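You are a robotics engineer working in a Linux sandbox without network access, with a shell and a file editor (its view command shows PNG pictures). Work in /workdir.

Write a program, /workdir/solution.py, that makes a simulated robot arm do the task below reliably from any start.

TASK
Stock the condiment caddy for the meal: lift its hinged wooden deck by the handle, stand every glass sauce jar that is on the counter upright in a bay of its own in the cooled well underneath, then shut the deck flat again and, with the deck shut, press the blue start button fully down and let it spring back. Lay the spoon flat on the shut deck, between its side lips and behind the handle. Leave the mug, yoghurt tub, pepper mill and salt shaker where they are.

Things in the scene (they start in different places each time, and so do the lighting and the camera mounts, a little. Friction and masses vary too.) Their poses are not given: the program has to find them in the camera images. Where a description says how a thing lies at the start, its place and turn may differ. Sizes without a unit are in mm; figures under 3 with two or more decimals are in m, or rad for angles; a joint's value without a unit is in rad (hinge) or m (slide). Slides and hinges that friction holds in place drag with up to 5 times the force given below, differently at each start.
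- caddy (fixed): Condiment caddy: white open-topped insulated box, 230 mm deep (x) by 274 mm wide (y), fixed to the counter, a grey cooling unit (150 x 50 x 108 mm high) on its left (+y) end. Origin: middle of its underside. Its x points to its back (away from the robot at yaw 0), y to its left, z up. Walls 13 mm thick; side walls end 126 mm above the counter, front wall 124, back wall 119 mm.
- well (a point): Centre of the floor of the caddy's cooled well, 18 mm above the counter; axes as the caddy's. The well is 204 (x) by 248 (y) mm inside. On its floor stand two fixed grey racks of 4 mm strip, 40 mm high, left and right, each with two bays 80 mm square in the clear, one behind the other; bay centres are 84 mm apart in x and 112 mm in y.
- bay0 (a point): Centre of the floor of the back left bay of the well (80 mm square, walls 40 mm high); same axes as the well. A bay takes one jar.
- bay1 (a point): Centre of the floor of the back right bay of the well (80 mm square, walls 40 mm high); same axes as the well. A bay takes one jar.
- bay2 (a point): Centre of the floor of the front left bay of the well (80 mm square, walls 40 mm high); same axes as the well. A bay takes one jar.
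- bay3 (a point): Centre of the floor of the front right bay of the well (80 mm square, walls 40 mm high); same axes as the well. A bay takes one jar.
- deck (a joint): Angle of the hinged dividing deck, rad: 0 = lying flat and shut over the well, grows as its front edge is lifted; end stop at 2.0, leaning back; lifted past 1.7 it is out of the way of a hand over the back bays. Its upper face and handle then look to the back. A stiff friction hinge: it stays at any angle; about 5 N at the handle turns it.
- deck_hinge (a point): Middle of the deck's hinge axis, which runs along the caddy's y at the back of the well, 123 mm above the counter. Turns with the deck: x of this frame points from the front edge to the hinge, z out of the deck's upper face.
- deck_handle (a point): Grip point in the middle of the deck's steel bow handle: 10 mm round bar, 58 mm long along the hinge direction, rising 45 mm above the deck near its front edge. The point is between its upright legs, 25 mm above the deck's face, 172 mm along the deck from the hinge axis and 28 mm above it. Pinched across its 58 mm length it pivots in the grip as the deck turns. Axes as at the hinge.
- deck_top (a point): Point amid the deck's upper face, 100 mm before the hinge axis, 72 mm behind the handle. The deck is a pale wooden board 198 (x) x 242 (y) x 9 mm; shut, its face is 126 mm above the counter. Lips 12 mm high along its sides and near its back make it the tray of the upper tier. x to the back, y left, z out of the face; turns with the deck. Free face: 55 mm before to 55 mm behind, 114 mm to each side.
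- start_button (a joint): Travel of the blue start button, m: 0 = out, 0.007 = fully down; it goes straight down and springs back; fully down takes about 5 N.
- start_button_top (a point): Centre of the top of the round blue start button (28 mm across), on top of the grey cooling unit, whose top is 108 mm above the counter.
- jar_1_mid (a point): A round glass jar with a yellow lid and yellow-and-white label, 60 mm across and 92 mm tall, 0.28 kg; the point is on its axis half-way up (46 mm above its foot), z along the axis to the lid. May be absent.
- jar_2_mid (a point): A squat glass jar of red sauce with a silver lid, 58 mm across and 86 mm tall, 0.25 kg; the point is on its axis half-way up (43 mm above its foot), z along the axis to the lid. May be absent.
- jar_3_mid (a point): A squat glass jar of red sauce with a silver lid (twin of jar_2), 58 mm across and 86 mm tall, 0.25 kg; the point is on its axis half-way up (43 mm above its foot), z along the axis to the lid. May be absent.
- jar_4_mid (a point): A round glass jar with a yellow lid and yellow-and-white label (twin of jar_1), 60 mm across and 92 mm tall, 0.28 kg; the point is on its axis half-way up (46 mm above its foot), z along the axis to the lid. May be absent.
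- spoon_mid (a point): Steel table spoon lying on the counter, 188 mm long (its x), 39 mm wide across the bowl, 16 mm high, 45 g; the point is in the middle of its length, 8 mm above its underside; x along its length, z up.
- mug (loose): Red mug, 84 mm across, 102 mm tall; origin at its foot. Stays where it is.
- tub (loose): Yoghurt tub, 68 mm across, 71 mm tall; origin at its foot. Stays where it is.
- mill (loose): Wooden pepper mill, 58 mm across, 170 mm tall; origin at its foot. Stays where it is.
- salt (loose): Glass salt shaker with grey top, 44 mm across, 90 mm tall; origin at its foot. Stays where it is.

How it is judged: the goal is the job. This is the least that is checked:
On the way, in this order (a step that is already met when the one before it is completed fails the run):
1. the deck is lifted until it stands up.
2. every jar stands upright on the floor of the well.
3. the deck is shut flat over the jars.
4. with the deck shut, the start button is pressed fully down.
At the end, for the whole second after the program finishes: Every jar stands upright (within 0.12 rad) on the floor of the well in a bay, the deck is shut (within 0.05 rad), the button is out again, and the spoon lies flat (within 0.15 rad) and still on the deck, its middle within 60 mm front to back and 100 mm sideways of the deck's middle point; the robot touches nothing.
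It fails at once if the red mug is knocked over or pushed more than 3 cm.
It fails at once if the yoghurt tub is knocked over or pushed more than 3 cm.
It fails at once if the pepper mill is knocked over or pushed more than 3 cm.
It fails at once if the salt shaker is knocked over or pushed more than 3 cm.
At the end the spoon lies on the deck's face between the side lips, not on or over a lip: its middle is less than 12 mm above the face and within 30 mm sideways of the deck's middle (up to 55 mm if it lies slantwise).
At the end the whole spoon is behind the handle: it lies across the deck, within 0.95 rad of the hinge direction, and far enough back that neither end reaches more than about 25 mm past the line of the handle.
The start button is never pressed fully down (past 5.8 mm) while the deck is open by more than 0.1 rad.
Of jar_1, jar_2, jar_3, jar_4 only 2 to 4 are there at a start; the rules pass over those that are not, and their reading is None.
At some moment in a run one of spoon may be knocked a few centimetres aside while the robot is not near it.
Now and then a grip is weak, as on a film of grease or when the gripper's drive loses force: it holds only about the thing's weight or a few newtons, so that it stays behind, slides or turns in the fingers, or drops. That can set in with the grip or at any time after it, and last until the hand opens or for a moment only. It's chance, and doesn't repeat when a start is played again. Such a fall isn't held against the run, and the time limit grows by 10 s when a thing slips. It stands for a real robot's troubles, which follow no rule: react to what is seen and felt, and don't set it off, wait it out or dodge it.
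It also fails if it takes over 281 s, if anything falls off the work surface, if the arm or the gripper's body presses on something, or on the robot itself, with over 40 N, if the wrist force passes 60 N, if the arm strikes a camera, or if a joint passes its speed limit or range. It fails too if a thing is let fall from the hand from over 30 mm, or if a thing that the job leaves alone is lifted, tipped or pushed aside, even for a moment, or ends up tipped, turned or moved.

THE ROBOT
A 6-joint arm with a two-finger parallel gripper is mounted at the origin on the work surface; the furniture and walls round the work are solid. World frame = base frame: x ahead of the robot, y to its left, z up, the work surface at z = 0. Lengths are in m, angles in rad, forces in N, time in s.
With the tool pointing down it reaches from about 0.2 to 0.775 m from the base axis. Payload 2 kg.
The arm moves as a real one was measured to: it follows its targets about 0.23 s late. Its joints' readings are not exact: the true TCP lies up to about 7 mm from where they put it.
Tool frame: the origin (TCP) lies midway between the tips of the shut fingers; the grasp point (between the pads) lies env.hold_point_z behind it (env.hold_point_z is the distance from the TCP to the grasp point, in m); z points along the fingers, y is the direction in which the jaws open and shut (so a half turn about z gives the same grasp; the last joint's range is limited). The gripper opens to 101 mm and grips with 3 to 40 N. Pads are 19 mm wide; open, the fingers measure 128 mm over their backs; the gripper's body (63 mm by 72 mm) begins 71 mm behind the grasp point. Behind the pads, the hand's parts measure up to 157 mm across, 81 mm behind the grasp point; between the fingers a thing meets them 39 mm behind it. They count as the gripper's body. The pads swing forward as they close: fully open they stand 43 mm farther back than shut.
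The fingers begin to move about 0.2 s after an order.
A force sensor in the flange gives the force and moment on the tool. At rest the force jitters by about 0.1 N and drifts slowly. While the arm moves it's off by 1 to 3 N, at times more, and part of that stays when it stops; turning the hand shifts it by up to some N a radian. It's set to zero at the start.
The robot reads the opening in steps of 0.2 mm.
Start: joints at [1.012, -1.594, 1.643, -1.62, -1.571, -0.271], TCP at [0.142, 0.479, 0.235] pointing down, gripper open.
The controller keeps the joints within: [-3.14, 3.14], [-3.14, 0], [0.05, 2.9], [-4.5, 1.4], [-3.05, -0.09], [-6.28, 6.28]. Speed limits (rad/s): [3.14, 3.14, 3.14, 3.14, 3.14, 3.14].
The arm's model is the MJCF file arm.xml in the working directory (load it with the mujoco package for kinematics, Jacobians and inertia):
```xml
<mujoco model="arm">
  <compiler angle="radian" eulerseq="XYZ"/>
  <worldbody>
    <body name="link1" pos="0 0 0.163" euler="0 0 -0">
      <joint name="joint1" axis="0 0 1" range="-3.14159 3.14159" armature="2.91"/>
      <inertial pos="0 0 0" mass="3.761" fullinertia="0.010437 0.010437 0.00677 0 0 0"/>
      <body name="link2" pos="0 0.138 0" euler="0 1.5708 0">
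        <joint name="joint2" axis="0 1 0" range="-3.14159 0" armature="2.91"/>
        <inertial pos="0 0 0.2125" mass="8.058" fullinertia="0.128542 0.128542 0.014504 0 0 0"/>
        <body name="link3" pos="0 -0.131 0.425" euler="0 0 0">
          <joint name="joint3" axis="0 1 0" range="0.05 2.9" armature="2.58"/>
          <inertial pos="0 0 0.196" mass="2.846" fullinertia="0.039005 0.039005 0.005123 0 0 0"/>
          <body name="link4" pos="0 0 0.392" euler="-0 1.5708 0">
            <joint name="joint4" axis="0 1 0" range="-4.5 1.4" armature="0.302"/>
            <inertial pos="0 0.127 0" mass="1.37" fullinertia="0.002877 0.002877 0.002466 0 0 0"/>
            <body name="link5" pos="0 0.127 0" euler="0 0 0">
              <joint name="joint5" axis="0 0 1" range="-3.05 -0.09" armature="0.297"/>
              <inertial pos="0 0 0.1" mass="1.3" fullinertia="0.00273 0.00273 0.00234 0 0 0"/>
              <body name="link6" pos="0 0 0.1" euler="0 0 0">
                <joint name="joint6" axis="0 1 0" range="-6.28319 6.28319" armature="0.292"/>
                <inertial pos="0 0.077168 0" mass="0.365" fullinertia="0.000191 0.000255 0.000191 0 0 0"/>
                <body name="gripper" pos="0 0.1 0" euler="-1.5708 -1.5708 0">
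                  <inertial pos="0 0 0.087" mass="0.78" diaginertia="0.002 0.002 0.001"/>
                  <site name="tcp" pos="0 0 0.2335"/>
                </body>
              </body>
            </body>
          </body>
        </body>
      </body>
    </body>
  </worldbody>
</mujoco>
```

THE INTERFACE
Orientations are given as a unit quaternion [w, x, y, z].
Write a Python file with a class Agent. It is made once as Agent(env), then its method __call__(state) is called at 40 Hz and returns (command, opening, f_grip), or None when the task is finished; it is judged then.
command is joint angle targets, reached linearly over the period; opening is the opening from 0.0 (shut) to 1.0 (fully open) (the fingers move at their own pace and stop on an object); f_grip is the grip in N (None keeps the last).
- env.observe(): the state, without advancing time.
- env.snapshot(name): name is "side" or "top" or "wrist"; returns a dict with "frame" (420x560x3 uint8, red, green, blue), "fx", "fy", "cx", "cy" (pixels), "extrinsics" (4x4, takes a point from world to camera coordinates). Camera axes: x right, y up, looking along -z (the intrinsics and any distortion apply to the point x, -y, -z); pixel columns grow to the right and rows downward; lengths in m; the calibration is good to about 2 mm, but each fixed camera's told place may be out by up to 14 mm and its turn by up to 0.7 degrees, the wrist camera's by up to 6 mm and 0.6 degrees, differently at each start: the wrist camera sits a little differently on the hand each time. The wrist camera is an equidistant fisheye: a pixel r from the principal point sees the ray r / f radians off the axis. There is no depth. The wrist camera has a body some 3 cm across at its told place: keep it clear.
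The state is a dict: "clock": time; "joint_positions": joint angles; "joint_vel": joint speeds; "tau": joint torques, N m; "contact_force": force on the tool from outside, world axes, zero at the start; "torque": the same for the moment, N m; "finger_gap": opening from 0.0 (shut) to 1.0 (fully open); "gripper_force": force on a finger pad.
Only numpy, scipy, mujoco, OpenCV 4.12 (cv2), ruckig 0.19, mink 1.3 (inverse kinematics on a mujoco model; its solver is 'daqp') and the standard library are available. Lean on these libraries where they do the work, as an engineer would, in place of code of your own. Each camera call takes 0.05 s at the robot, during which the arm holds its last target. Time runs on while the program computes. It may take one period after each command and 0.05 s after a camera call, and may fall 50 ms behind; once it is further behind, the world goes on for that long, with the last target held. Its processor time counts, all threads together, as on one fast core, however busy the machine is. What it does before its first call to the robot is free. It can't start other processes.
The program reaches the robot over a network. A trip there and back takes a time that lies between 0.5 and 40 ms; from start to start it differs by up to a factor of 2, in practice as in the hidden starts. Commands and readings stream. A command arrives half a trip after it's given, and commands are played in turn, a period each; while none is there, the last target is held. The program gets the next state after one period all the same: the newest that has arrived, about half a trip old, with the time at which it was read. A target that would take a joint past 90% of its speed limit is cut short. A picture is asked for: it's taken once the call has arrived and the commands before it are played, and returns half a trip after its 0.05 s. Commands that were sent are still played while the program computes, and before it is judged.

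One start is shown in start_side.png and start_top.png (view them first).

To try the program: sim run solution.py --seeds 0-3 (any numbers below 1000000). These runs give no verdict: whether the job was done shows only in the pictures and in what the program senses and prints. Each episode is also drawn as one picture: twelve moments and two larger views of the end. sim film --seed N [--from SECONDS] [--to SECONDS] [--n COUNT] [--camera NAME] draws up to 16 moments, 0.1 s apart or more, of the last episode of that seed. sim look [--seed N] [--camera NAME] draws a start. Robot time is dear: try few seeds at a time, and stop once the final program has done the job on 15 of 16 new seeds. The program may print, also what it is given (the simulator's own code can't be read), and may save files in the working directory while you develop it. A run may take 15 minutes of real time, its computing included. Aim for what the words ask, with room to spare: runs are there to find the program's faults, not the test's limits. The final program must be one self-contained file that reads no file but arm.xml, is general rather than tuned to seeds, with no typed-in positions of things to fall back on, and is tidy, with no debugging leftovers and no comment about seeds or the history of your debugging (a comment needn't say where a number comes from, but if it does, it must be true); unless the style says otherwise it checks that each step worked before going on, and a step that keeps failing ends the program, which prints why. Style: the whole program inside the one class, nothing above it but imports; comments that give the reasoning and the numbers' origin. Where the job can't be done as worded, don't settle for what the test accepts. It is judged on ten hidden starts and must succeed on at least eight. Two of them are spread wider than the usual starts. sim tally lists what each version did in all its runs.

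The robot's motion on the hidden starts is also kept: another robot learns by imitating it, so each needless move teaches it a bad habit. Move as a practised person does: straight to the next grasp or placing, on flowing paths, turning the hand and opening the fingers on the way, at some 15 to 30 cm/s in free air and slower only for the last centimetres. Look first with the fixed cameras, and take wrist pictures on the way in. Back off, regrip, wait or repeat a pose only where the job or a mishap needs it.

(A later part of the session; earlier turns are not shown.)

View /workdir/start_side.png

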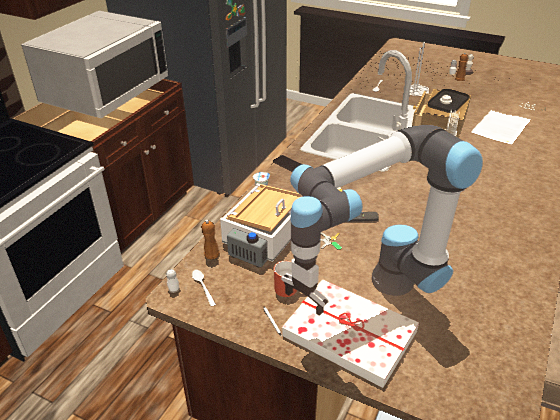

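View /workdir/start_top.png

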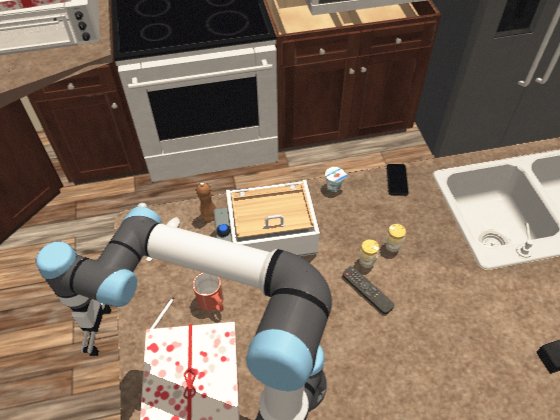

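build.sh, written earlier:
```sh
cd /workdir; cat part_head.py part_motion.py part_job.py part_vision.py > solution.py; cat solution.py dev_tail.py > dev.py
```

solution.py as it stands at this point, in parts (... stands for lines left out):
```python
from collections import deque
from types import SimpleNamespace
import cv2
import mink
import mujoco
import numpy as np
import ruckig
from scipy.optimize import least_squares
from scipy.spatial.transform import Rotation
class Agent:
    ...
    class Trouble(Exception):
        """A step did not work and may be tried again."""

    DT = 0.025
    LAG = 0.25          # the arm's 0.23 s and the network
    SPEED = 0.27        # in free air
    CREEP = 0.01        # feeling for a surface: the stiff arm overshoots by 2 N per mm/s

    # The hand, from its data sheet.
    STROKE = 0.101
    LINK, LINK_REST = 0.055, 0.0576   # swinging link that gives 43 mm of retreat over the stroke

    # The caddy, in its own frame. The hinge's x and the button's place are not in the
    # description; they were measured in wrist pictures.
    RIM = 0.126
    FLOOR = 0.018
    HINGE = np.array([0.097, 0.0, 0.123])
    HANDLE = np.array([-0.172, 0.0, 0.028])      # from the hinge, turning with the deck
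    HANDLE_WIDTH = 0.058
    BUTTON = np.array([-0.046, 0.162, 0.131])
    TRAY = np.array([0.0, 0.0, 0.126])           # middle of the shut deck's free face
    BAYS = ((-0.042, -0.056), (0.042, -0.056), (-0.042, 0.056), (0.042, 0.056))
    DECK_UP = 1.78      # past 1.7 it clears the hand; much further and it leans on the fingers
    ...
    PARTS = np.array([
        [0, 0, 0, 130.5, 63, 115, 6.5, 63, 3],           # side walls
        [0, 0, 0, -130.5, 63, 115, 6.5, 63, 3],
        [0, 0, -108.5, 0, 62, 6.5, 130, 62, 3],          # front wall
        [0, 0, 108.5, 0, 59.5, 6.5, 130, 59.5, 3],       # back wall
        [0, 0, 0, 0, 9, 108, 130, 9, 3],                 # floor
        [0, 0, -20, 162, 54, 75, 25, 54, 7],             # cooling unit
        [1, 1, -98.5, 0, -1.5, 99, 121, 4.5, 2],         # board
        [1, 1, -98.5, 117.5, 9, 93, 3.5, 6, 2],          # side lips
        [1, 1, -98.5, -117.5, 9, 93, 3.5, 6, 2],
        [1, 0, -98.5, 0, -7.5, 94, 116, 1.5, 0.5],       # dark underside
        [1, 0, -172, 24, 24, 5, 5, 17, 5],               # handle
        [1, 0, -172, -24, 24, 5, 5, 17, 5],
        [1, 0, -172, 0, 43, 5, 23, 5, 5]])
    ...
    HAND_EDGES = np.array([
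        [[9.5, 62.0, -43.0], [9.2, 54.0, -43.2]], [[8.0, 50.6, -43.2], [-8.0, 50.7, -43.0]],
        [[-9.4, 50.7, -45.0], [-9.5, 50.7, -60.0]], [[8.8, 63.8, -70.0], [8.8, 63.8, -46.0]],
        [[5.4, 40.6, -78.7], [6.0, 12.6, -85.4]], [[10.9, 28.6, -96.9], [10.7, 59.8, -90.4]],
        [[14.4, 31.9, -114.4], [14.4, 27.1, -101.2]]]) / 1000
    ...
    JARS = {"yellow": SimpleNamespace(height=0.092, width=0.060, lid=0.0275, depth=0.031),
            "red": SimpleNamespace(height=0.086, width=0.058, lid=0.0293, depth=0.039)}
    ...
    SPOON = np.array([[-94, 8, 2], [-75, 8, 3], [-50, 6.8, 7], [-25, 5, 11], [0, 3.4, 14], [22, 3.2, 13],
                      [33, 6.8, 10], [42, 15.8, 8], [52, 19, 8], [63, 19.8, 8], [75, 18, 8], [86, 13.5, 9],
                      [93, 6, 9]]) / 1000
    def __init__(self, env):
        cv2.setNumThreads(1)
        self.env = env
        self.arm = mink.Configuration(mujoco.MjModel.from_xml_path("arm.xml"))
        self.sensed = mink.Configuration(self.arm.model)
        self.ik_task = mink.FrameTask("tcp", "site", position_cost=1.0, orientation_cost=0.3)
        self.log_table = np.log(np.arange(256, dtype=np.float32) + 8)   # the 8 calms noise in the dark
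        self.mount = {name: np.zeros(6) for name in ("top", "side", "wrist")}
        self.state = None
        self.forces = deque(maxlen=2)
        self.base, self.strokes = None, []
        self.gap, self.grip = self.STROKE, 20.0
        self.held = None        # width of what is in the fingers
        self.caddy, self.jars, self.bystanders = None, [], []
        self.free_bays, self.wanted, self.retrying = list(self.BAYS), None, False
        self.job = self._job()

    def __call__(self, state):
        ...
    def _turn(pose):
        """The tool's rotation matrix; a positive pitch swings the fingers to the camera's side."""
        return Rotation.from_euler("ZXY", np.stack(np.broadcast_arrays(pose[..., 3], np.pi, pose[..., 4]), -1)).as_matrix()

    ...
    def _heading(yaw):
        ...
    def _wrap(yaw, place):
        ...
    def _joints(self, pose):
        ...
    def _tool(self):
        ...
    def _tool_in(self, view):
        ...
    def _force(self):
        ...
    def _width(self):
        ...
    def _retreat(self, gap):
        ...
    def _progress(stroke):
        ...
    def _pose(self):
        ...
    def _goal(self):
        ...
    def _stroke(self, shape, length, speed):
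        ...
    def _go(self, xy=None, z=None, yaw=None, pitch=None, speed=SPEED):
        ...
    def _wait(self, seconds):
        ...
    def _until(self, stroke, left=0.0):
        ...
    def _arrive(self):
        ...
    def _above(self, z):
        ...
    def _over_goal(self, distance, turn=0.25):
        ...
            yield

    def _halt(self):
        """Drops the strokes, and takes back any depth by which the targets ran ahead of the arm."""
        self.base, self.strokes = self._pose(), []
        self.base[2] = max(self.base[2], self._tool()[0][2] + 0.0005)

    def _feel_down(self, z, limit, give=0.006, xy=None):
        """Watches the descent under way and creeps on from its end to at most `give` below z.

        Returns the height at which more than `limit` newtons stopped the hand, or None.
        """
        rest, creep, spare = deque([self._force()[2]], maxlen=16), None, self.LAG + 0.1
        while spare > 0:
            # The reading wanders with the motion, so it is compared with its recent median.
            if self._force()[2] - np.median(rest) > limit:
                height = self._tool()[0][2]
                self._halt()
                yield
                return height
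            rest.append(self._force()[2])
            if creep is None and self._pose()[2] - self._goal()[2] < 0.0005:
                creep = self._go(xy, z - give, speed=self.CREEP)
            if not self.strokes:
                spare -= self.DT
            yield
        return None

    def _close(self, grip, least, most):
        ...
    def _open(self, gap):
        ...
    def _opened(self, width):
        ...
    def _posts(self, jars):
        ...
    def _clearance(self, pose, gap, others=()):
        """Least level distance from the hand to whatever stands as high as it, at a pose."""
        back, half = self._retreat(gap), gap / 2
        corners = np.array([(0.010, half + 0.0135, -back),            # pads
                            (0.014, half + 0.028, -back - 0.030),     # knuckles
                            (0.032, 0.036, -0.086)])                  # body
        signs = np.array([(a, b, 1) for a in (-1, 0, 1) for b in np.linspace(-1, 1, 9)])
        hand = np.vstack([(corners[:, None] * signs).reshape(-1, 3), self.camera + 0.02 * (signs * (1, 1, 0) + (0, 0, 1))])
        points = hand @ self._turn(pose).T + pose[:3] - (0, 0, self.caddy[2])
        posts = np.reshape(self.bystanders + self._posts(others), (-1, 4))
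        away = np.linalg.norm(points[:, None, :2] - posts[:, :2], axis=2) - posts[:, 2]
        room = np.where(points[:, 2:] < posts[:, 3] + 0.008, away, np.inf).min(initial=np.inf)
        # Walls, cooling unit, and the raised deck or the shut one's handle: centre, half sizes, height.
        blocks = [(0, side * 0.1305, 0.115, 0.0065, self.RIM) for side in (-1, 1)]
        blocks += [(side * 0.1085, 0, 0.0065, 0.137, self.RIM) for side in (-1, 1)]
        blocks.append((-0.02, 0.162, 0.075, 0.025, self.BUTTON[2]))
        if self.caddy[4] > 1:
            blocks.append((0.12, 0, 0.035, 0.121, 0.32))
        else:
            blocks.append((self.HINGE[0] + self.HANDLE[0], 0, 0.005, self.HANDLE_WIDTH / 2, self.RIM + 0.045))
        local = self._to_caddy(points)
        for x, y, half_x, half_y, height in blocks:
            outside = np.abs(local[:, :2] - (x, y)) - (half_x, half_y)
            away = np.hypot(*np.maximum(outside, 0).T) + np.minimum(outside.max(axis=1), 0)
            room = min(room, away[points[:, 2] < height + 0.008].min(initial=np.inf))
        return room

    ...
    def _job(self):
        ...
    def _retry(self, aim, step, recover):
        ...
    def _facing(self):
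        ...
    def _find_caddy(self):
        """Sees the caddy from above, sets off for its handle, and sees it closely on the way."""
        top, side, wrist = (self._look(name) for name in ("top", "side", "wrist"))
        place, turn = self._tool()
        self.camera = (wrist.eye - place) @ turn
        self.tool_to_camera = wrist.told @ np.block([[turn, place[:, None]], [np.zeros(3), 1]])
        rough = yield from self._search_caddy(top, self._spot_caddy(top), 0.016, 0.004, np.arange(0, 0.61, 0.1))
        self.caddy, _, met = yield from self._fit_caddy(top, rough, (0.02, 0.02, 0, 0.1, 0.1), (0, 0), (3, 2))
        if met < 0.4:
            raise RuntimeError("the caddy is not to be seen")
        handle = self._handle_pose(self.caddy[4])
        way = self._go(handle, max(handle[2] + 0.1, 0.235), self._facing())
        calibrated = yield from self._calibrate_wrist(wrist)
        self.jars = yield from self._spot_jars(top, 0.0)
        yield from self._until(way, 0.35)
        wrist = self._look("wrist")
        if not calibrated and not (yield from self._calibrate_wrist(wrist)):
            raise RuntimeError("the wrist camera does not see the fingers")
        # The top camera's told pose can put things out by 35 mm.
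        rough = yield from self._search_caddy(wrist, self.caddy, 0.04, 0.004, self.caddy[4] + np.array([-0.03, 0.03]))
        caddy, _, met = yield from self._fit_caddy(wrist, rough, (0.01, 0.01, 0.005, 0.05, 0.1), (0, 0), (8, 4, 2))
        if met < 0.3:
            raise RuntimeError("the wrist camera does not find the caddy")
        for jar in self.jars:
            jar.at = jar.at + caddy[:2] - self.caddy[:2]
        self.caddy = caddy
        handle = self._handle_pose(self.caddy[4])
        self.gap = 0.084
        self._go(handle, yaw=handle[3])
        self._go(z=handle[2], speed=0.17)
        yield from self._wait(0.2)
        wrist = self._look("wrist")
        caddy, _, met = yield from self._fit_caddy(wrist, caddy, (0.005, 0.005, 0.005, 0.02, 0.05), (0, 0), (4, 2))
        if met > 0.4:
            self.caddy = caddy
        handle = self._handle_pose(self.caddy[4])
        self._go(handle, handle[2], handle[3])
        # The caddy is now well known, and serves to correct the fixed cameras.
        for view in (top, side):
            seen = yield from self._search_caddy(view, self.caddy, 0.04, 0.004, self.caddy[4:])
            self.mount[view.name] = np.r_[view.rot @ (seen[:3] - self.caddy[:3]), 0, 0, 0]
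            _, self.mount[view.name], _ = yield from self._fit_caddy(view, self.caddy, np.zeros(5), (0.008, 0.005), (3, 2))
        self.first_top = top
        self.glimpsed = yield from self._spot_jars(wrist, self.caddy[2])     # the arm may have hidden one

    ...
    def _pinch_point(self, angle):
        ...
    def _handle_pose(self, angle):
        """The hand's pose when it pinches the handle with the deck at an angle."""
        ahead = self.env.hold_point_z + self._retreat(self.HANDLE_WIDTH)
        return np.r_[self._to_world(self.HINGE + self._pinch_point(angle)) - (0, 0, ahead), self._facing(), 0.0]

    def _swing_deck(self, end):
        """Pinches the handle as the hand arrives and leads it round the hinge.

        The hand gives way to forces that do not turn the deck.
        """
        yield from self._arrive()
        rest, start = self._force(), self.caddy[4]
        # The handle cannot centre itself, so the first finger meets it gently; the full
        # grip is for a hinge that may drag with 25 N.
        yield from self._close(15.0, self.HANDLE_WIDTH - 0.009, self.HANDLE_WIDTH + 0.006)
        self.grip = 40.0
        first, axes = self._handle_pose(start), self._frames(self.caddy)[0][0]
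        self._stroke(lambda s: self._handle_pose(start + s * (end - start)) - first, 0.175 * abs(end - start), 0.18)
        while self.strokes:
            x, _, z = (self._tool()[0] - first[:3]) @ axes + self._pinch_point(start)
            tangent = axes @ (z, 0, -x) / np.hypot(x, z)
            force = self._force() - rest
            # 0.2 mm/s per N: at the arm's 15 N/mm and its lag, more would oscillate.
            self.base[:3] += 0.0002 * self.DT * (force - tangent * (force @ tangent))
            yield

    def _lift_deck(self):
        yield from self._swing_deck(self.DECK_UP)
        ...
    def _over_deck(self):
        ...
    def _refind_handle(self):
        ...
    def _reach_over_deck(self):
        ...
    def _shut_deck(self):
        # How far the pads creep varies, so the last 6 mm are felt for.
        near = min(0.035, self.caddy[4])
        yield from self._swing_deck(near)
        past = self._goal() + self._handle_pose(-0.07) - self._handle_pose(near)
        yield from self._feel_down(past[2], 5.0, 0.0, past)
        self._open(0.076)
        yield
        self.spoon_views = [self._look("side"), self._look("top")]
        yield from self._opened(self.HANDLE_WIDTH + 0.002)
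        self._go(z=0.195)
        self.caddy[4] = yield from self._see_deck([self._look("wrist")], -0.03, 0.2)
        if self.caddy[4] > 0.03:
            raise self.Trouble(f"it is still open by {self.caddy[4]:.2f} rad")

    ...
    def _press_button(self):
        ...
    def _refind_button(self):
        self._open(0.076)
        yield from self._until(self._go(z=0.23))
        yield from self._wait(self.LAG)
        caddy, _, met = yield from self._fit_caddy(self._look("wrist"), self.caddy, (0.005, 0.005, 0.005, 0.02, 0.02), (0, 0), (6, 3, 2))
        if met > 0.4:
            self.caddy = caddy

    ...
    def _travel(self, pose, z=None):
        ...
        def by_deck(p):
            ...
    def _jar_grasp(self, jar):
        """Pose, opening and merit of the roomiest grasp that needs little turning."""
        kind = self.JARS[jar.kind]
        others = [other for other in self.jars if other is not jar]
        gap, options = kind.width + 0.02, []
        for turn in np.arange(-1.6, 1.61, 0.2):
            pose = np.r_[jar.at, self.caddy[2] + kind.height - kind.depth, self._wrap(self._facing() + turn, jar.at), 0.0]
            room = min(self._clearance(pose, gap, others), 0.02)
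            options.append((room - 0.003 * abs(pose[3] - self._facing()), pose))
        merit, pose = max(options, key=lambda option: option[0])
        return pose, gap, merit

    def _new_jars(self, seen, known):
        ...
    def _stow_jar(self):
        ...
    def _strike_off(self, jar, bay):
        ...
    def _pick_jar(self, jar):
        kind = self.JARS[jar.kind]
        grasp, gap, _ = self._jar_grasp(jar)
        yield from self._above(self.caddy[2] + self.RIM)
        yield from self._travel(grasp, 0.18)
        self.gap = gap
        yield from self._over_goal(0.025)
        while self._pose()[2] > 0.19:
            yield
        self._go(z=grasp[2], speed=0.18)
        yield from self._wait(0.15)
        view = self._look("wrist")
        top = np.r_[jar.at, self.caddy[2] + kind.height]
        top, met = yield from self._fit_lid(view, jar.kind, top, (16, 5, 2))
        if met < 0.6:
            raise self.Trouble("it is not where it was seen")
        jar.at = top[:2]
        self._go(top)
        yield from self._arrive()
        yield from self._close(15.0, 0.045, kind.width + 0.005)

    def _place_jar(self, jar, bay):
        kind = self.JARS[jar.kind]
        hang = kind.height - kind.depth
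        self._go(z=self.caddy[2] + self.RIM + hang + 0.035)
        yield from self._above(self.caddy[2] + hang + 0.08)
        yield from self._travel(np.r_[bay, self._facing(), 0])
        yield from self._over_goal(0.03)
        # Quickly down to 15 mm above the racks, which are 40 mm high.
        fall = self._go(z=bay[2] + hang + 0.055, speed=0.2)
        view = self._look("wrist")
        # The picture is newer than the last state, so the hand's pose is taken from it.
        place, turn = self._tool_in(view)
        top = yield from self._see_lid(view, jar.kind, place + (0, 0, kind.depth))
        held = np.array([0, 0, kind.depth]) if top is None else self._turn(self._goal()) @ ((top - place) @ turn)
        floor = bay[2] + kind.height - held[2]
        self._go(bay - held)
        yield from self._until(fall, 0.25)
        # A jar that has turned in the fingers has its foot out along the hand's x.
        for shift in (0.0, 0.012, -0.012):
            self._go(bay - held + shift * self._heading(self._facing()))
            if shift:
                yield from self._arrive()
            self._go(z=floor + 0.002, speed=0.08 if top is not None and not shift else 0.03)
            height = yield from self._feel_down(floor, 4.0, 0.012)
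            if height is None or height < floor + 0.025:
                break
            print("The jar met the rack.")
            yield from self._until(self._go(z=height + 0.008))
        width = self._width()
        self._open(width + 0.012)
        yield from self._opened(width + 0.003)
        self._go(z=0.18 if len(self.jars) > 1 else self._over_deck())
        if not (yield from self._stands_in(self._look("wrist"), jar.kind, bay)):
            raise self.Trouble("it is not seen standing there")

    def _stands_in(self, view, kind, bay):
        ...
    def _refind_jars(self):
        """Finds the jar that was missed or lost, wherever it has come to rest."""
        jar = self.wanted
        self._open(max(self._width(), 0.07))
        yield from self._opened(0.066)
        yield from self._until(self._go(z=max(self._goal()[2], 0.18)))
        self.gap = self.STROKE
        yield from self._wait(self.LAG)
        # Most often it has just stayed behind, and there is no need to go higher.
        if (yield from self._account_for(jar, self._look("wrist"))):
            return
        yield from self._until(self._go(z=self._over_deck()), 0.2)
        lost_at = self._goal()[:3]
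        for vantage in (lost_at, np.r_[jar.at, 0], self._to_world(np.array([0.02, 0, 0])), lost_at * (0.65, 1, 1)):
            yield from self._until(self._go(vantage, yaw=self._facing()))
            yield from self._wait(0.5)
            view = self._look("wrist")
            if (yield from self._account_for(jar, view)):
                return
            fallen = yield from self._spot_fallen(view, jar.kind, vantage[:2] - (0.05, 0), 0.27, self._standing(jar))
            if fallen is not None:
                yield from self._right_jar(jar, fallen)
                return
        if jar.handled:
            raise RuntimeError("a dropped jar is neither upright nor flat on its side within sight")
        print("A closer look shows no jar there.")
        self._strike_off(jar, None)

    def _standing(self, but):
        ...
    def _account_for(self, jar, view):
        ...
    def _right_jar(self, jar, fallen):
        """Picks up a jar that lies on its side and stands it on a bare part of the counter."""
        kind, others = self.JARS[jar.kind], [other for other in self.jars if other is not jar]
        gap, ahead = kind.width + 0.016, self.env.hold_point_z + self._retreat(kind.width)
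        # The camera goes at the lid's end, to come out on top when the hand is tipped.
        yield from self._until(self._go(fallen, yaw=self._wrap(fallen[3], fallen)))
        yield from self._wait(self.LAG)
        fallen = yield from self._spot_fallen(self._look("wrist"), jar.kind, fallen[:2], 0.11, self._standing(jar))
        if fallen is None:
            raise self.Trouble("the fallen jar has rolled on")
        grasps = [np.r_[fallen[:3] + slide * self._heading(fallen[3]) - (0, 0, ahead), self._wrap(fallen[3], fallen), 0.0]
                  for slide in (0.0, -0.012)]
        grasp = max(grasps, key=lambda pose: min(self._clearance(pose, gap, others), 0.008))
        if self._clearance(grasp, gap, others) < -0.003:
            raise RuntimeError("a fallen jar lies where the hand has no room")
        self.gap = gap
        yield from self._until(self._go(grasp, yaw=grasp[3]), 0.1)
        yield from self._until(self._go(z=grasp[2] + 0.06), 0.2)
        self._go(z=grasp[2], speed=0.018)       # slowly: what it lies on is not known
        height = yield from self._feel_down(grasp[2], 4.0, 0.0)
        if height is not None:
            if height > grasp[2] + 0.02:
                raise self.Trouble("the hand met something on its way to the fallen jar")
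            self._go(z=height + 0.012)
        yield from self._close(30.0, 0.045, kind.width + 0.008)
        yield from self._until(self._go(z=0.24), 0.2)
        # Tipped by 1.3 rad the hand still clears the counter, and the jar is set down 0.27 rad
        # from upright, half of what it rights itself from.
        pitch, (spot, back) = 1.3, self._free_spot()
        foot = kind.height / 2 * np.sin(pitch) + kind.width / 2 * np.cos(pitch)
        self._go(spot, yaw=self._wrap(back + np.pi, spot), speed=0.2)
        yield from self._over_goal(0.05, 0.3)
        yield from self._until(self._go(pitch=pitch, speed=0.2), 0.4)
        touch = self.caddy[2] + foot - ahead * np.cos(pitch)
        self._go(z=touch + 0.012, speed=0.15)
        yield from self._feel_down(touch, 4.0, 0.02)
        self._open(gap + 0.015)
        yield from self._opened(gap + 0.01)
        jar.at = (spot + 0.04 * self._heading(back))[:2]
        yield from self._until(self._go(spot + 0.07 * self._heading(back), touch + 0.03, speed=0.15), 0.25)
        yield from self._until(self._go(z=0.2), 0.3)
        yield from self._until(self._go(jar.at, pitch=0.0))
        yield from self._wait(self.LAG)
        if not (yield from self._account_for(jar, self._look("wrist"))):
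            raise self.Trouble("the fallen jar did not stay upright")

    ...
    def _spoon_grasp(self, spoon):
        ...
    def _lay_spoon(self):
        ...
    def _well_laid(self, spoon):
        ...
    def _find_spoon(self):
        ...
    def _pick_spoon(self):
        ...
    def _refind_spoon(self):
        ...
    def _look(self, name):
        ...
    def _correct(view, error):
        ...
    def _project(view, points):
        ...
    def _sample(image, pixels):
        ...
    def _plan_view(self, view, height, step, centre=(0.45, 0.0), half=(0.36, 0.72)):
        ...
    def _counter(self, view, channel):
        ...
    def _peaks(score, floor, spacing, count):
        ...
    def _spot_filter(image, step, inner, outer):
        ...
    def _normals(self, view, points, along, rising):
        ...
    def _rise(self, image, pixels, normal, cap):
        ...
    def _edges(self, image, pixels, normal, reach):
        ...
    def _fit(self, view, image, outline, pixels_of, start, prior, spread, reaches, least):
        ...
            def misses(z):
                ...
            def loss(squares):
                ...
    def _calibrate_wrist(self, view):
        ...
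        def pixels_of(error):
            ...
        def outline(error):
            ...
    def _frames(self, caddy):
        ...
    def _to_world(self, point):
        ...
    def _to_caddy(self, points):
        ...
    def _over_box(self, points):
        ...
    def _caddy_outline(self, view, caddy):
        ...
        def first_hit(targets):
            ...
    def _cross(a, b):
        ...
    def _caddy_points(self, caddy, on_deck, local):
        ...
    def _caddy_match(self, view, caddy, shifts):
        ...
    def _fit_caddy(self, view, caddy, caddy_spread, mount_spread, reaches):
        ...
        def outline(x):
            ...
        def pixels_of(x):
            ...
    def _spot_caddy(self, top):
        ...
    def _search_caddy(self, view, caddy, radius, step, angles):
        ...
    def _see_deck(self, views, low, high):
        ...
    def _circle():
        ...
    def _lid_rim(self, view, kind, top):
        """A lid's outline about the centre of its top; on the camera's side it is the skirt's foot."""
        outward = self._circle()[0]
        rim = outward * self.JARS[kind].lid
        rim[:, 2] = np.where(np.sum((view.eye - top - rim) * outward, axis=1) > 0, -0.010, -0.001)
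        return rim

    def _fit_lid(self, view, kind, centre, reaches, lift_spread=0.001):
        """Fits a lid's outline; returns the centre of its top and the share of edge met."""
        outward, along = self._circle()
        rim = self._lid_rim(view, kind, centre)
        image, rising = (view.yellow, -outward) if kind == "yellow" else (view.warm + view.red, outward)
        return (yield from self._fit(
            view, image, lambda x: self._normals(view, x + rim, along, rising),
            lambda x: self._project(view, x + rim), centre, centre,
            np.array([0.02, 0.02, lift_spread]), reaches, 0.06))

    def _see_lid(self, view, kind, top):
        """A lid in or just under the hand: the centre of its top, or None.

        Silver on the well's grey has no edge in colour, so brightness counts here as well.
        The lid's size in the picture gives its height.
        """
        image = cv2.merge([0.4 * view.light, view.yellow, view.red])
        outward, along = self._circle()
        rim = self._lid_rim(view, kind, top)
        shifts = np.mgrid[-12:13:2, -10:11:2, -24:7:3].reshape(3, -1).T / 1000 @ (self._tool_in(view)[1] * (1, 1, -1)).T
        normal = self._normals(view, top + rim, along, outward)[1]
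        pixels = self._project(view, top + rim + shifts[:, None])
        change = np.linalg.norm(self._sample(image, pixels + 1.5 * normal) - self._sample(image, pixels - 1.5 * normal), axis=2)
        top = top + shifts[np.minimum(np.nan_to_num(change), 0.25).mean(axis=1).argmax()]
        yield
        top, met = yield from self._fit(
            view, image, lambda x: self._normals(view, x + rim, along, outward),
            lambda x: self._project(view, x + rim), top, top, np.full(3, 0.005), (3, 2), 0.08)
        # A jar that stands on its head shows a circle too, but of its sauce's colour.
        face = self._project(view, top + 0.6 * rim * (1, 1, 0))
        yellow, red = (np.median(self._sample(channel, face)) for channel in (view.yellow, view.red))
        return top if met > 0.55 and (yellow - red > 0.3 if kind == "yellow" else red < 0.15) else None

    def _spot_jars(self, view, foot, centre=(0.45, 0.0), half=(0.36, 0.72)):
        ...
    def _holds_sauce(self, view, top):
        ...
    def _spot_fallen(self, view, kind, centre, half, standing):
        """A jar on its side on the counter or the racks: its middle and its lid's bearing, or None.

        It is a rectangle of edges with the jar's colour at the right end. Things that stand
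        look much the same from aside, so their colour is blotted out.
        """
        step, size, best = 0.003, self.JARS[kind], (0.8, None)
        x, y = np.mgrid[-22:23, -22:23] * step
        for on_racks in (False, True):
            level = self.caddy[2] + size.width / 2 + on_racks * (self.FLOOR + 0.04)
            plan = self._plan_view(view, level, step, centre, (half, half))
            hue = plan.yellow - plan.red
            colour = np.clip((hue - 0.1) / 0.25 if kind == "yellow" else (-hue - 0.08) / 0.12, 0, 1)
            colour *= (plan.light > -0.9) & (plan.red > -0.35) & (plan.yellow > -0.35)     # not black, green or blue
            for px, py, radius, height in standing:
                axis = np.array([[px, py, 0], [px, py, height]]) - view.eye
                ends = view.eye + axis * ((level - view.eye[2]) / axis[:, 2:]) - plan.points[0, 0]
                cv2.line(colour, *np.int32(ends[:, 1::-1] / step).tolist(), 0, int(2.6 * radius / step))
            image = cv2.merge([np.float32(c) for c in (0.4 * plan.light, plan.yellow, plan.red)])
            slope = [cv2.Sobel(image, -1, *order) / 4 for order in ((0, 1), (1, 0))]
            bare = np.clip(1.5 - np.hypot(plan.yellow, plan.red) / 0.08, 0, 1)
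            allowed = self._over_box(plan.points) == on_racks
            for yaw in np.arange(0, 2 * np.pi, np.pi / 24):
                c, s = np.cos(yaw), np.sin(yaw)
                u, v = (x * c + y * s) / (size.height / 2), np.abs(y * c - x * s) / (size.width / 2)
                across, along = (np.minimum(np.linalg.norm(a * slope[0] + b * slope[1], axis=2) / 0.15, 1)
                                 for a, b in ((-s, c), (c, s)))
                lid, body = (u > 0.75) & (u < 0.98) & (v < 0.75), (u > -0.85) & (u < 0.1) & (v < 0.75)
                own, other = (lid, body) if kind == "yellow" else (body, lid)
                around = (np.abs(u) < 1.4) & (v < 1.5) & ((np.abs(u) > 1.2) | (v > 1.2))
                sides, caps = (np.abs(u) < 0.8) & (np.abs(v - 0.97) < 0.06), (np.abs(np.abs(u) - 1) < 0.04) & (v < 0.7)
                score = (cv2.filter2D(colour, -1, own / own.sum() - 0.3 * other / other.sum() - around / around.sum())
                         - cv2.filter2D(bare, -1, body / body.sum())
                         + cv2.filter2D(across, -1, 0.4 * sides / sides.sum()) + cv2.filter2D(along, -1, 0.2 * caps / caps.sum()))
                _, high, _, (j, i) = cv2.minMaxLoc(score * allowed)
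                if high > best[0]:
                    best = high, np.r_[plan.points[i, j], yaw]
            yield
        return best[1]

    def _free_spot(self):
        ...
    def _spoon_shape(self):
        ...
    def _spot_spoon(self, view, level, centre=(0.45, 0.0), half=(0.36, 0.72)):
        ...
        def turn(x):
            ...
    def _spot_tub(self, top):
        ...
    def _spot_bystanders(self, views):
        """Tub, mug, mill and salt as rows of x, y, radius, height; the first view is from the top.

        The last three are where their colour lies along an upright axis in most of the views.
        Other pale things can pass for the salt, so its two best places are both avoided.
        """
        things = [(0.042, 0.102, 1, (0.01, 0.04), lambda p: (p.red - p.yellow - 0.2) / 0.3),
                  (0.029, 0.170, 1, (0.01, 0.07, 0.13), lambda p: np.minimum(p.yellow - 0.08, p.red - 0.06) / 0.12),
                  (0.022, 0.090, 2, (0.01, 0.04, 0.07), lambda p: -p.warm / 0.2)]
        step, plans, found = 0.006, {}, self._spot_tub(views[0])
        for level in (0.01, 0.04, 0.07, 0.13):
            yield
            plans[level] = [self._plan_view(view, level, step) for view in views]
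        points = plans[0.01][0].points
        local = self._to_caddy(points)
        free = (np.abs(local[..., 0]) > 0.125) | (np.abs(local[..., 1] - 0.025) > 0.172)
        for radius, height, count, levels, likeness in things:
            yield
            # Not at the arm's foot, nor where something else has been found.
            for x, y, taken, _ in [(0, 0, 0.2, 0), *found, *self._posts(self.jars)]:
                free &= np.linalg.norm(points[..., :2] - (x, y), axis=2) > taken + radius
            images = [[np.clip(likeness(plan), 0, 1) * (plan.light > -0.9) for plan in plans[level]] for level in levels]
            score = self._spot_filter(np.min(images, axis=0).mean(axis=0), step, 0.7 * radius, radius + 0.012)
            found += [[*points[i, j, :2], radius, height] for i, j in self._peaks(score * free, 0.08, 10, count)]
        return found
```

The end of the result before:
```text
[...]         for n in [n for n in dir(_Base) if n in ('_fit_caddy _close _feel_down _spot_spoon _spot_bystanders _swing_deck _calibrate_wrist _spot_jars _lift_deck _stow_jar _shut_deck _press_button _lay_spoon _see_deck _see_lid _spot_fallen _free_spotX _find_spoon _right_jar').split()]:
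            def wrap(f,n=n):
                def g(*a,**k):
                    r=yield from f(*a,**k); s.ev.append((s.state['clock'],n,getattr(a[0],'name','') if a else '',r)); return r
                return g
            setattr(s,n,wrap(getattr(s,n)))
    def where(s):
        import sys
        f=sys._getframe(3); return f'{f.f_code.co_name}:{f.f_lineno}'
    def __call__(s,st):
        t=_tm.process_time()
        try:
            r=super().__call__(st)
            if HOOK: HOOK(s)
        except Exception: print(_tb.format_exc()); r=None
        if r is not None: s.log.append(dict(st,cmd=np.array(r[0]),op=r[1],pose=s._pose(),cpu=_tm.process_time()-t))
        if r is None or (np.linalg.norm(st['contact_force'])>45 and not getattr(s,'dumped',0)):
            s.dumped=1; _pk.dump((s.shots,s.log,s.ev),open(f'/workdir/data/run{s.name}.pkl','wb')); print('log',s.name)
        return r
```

```bash
cd /workdir && awk 'length>120{print FILENAME":"FNR": "length}' part_*.py; grep -n "_turn(" part_*.py | head -20; cat ed.py
```

```text
part_job.py:72: 123
part_job.py:191: 137
part_job.py:222: 122
part_job.py:372: 122
part_motion.py:49: 123
part_motion.py:62: 121
part_motion.py:204: 123
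part_vision.py:351: 128
part_vision.py:428: 130
part_vision.py:530: 121
part_job.py:288:        held = np.array([0, 0, kind.depth]) if top is None else self._turn(self._goal()) @ ((top - place) @ turn)
part_motion.py:47:    def _turn(pose):
part_motion.py:62:        self.ik_task.set_target(mink.SE3.from_rotation_and_translation(mink.SO3.from_matrix(self._turn(pose)), pose[:3]))
part_motion.py:205:        points = hand @ self._turn(pose).T + pose[:3] - (0, 0, self.caddy[2])
def sub(f,*pairs):
    s=open(f).read()
    for a,b in zip(pairs[::2],pairs[1::2]):
        assert s.count(a)==1,(f,a,s.count(a)); s=s.replace(a,b)
    open(f,'w').write(s)
def between(f,a,b,new):
    s=open(f).read(); i=s.index(a); j=s.index(b,i) if b else len(s); open(f,'w').write(s[:i]+new+s[j:])
```

```bash
cd /workdir && ls -t data/*.pkl | head -30; cat > drag.py <<'E'
import pickle,glob,sys,numpy as np
for f in sorted(glob.glob('data/run*.pkl'),key=lambda f:__import__('os').path.getmtime(f))[-int(sys.argv[1]):]:
    shots,log,ev=pickle.load(open(f,'rb'))
    T=np.array([l['clock'] for l in log]);F=np.array([l['contact_force'] for l in log]);n=np.linalg.norm(F,axis=1)
    out=[]
    cl=[e[0] for e in ev if e[1]=='_close']
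    for e in ev:
        if e[1]=='_swing_deck':
            t0=max(c for c in cl if c<=e[0]);m=(T>t0+.4)&(T<e[0]);m2=(T>e[0])&(T<e[0]+1.8)
            if m.any(): out.append(f'swing med {np.median(n[m]):.1f} max {n[m].max():.1f} after {n[m2].max():.1f}')
    print(f,out,'peak',n.max().round(1),T[n.argmax()].round(1))
E
python drag.py 20
```

```text
data/run207953612.pkl
data/run207953593.pkl
data/run206696434.pkl
data/run205857603.pkl
data/run201630619.pkl
data/run201579290.pkl
data/run201204922.pkl
data/run201206349.pkl
data/run201205003.pkl
data/run201204830.pkl
data/run199724906.pkl
data/run199742648.pkl
data/run199246445.pkl
data/run199246299.pkl
data/run199247680.pkl
data/run199246232.pkl
data/run196948966.pkl
data/run193198302.pkl
data/ex0.pkl
data/start1.pkl
data/start0.pkl
data/run193198302.pkl ['swing med 16.9 max 19.7 after 15.1', 'swing med 4.9 max 11.4 after 58.1'] peak 58.1 36.2
data/run196948966.pkl ['swing med 15.0 max 16.8 after 13.2', 'swing med 16.9 max 21.9 after 19.2'] peak 39.0 31.4
data/run199246232.pkl ['swing med 12.5 max 14.1 after 9.1', 'swing med 11.9 max 15.4 after 28.2'] peak 31.0 30.6
data/run199247680.pkl ['swing med 9.6 max 15.1 after 8.9', 'swing med 15.0 max 18.8 after 26.2'] peak 29.5 14.2
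data/run199246299.pkl ['swing med 10.0 max 12.3 after 7.0', 'swing med 13.4 max 18.1 after 28.4'] peak 28.4 27.8
data/run199246445.pkl ['swing med 12.2 max 15.9 after 8.9', 'swing med 13.0 max 15.9 after 29.5'] peak 29.5 44.0
data/run199742648.pkl ['swing med 13.0 max 14.4 after 11.8', 'swing med 12.0 max 18.0 after 27.4'] peak 41.8 34.3
data/run199724906.pkl ['swing med 14.3 max 16.4 after 13.2', 'swing med 13.0 max 20.4 after 27.7'] peak 35.1 39.2
data/run201204830.pkl ['swing med 9.0 max 12.5 after 7.1'] peak 15.1 15.0
data/run201205003.pkl ['swing med 15.5 max 17.6 after 12.1'] peak 25.7 4.4
data/run201206349.pkl ['swing med 10.3 max 15.8 after 5.3'] peak 26.8 4.2
data/run201204922.pkl ['swing med 11.3 max 16.4 after 12.2'] peak 21.2 4.3
data/run201579290.pkl ['swing med 8.0 max 10.4 after 4.3'] peak 14.8 4.2
data/run201630619.pkl ['swing med 8.0 max 10.4 after 6.2'] peak 10.9 4.6
data/run205857603.pkl ['swing med 9.8 max 12.3 after 5.0'] peak 18.3 27.6
data/run206696434.pkl ['swing med 8.0 max 10.4 after 6.4'] peak 11.6 4.7
data/run207953593.pkl ['swing med 12.4 max 14.0 after 3.8', 'swing med 13.8 max 15.7 after 11.4', 'swing med 9.4 max 16.7 after 24.8'] peak 47.3 52.9
data/run207953612.pkl ['swing med 6.8 max 9.2 after 3.7', 'swing med 8.0 max 16.4 after 23.4'] peak 28.6 83.3
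```

```bash
cd /workdir && cat > edit9.py <<'E'
from ed import *
sub('part_motion.py',
'''        return Rotation.from_euler("ZXY", np.stack(np.broadcast_arrays(pose[..., 3], np.pi, pose[..., 4]), -1)).as_matrix()''',
'''        return Rotation.from_euler("ZXY", [pose[3], np.pi, pose[4]]).as_matrix()''',
'''        self.ik_task.set_target(mink.SE3.from_rotation_and_translation(mink.SO3.from_matrix(self._turn(pose)), pose[:3]))''',
'''        turn = mink.SO3.from_matrix(self._turn(pose))
        self.ik_task.set_target(mink.SE3.from_rotation_and_translation(turn, pose[:3]))''',
'''        hand = np.vstack([(corners[:, None] * signs).reshape(-1, 3), self.camera + 0.02 * (signs * (1, 1, 0) + (0, 0, 1))])''',
'''        camera = self.camera + 0.02 * (signs * (1, 1, 0) + (0, 0, 1))
        hand = np.vstack([(corners[:, None] * signs).reshape(-1, 3), camera])''',
'''give=0.006, xy=None):''','''give=0.006, xy=None, least=-np.inf):''',
'''        Returns the height at which more than `limit` newtons stopped the hand, or None.''',
'''        Returns the height at which a rise of `limit` newtons, to more than `least`, stopped
        the hand, or None.''',
'''            if self._force()[2] - np.median(rest) > limit:''','''            if self._force()[2] > max(np.median(rest) + limit, least):''',
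'''        self.held = None        # width of what is in the fingers
''','''        self.held = None        # width of what is in the fingers
        self.drags = []         # forces that it has taken to turn the deck
        self.camera, self.tool_to_camera = None, None       # the wrist camera as told, on the hand
        self.first_top, self.glimpsed, self.spoon_views = None, [], []
''')
sub('part_head.py','# The hand, from its data sheet.','# The hand, from the description.',
'''    # The caddy, in its own frame. The hinge's x and the button's place are not in the
    # description; they were measured in wrist pictures.''',
'''    # The caddy, in its own frame. The hinge's x and the button's place are not in the
    # description; they were measured in wrist pictures, and the button's height by touch.''')
sub('part_job.py',
'''            _, self.mount[view.name], _ = yield from self._fit_caddy(view, self.caddy, np.zeros(5), (0.008, 0.005), (3, 2))''',
'''            fit = yield from self._fit_caddy(view, self.caddy, np.zeros(5), (0.008, 0.005), (3, 2))
            self.mount[view.name] = fit[1]''',
'''        caddy, _, met = yield from self._fit_caddy(self._look("wrist"), self.caddy, (0.005, 0.005, 0.005, 0.02, 0.02), (0, 0), (6, 3, 2))''',
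'''        view = self._look("wrist")
        caddy, _, met = yield from self._fit_caddy(view, self.caddy, (0.005,) * 3 + (0.02, 0.02), (0, 0), (6, 3, 2))''',
'''            pose = np.r_[jar.at, self.caddy[2] + kind.height - kind.depth, self._wrap(self._facing() + turn, jar.at), 0.0]''',
'''            yaw = self._wrap(self._facing() + turn, jar.at)
            pose = np.r_[jar.at, self.caddy[2] + kind.height - kind.depth, yaw, 0.0]''',
'''        grasps = [np.r_[fallen[:3] + slide * self._heading(fallen[3]) - (0, 0, ahead), self._wrap(fallen[3], fallen), 0.0]
                  for slide in (0.0, -0.012)]''',
'''        yaw = self._wrap(fallen[3], fallen)
        grasps = [np.r_[fallen[:3] + slide * self._heading(yaw) - (0, 0, ahead), yaw, 0.0] for slide in (0.0, -0.012)]''',
'''        # Most often it has just stayed behind, and there is no need to go higher.''',
'''        # If it has only stayed behind, there is no need to go higher.''',
'''        The hand gives way to forces that do not turn the deck.
''','''        The hand gives way to forces that do not turn the deck. Returns the force at rest.
''',
'''            self.base[:3] += 0.0002 * self.DT * (force - tangent * (force @ tangent))
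            yield
''','''            self.base[:3] += 0.0002 * self.DT * (force - tangent * (force @ tangent))
            self.drags.append(abs(force @ tangent))
            yield
        return rest
''',
'''        # How far the pads creep varies, so the last 6 mm are felt for.''',
'''        # How far the pads creep varies, so the last 6 mm are felt for: the stop is where the
        # force rises past the hinge's drag.''',
'''        yield from self._swing_deck(near)''','''        rest = yield from self._swing_deck(near)''',
'''self._feel_down(past[2], 5.0, 0.0, past)''','''self._feel_down(past[2], 5.0, 0.0, past, rest[2] + np.median(self.drags) + 2.0)''')
sub('part_vision.py','centre, reaches, lift_spread=0.001):','centre, reaches):','0.02, lift_spread]','0.02, 0.001]',
'''        change = np.linalg.norm(self._sample(image, pixels + 1.5 * normal) - self._sample(image, pixels - 1.5 * normal), axis=2)''',
'''        outside, inside = (self._sample(image, pixels + side * normal) for side in (1.5, -1.5))
        change = np.linalg.norm(outside - inside, axis=2)''',
'''                         + cv2.filter2D(across, -1, 0.4 * sides / sides.sum()) + cv2.filter2D(along, -1, 0.2 * caps / caps.sum()))''',
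'''                         + cv2.filter2D(across, -1, 0.4 * sides / sides.sum())
                         + cv2.filter2D(along, -1, 0.2 * caps / caps.sum()))''',
'''            images = [[np.clip(likeness(plan), 0, 1) * (plan.light > -0.9) for plan in plans[level]] for level in levels]''',
'''            images = [[np.clip(likeness(plan), 0, 1) * (plan.light > -0.9) for plan in plans[z]] for z in levels]''')
E
python edit9.py && sh build.sh && awk 'length>120{print FILENAME":"FNR": "length}' solution.py; cat dev.py hook_all.py > dev_drop.py; (sim run dev_drop.py --seeds 3 & sim run dev.py --seeds 14,15; wait)
```

```text
seed 14: ran (49.69 s)
  peaks (forces smoothed over 0.04 s; joint_speed as a share of its limit): {'wrist_N': 31.4, 'joint_speed': 0.51}
  printed:
    log 210802930
seed 3: ran (56.79 s)
  peaks (forces smoothed over 0.04 s; joint_speed as a share of its limit): {'wrist_N': 28.26, 'joint_speed': 0.51}
  printed:
    forced slip up 4.4
    At 7.0 s, trying to lift the deck: it stands at only 1.42 rad.
    forced slip jar 15.1
    At 15.9 s, trying to stand a jar in its bay: it slipped from the fingers.
    forced slip down 33.0
    forced slip spoon 43.9
    At 46.7 s, trying to lay the spoon on the deck: it slipped from the fingers.
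    log 210801151
seed 3 drawn, picture: /workdir/pics/film_23_3.png
1 run
seed 15: ran (67.36 s, 1.4 s of it while the program computed)
  peaks (forces smoothed over 0.04 s; joint_speed as a share of its limit): {'wrist_N': 26.0, 'joint_speed': 0.49}
  printed:
    At 14.5 s, trying to stand a jar in its bay: it is not seen standing there.
    At 27.3 s, trying to stand a jar in its bay: it is not seen standing there.
    log 210801609
seed 14 drawn, picture: /workdir/pics/film_25_14.png
seed 15 drawn, picture: /workdir/pics/film_25_15.png
2 run
```

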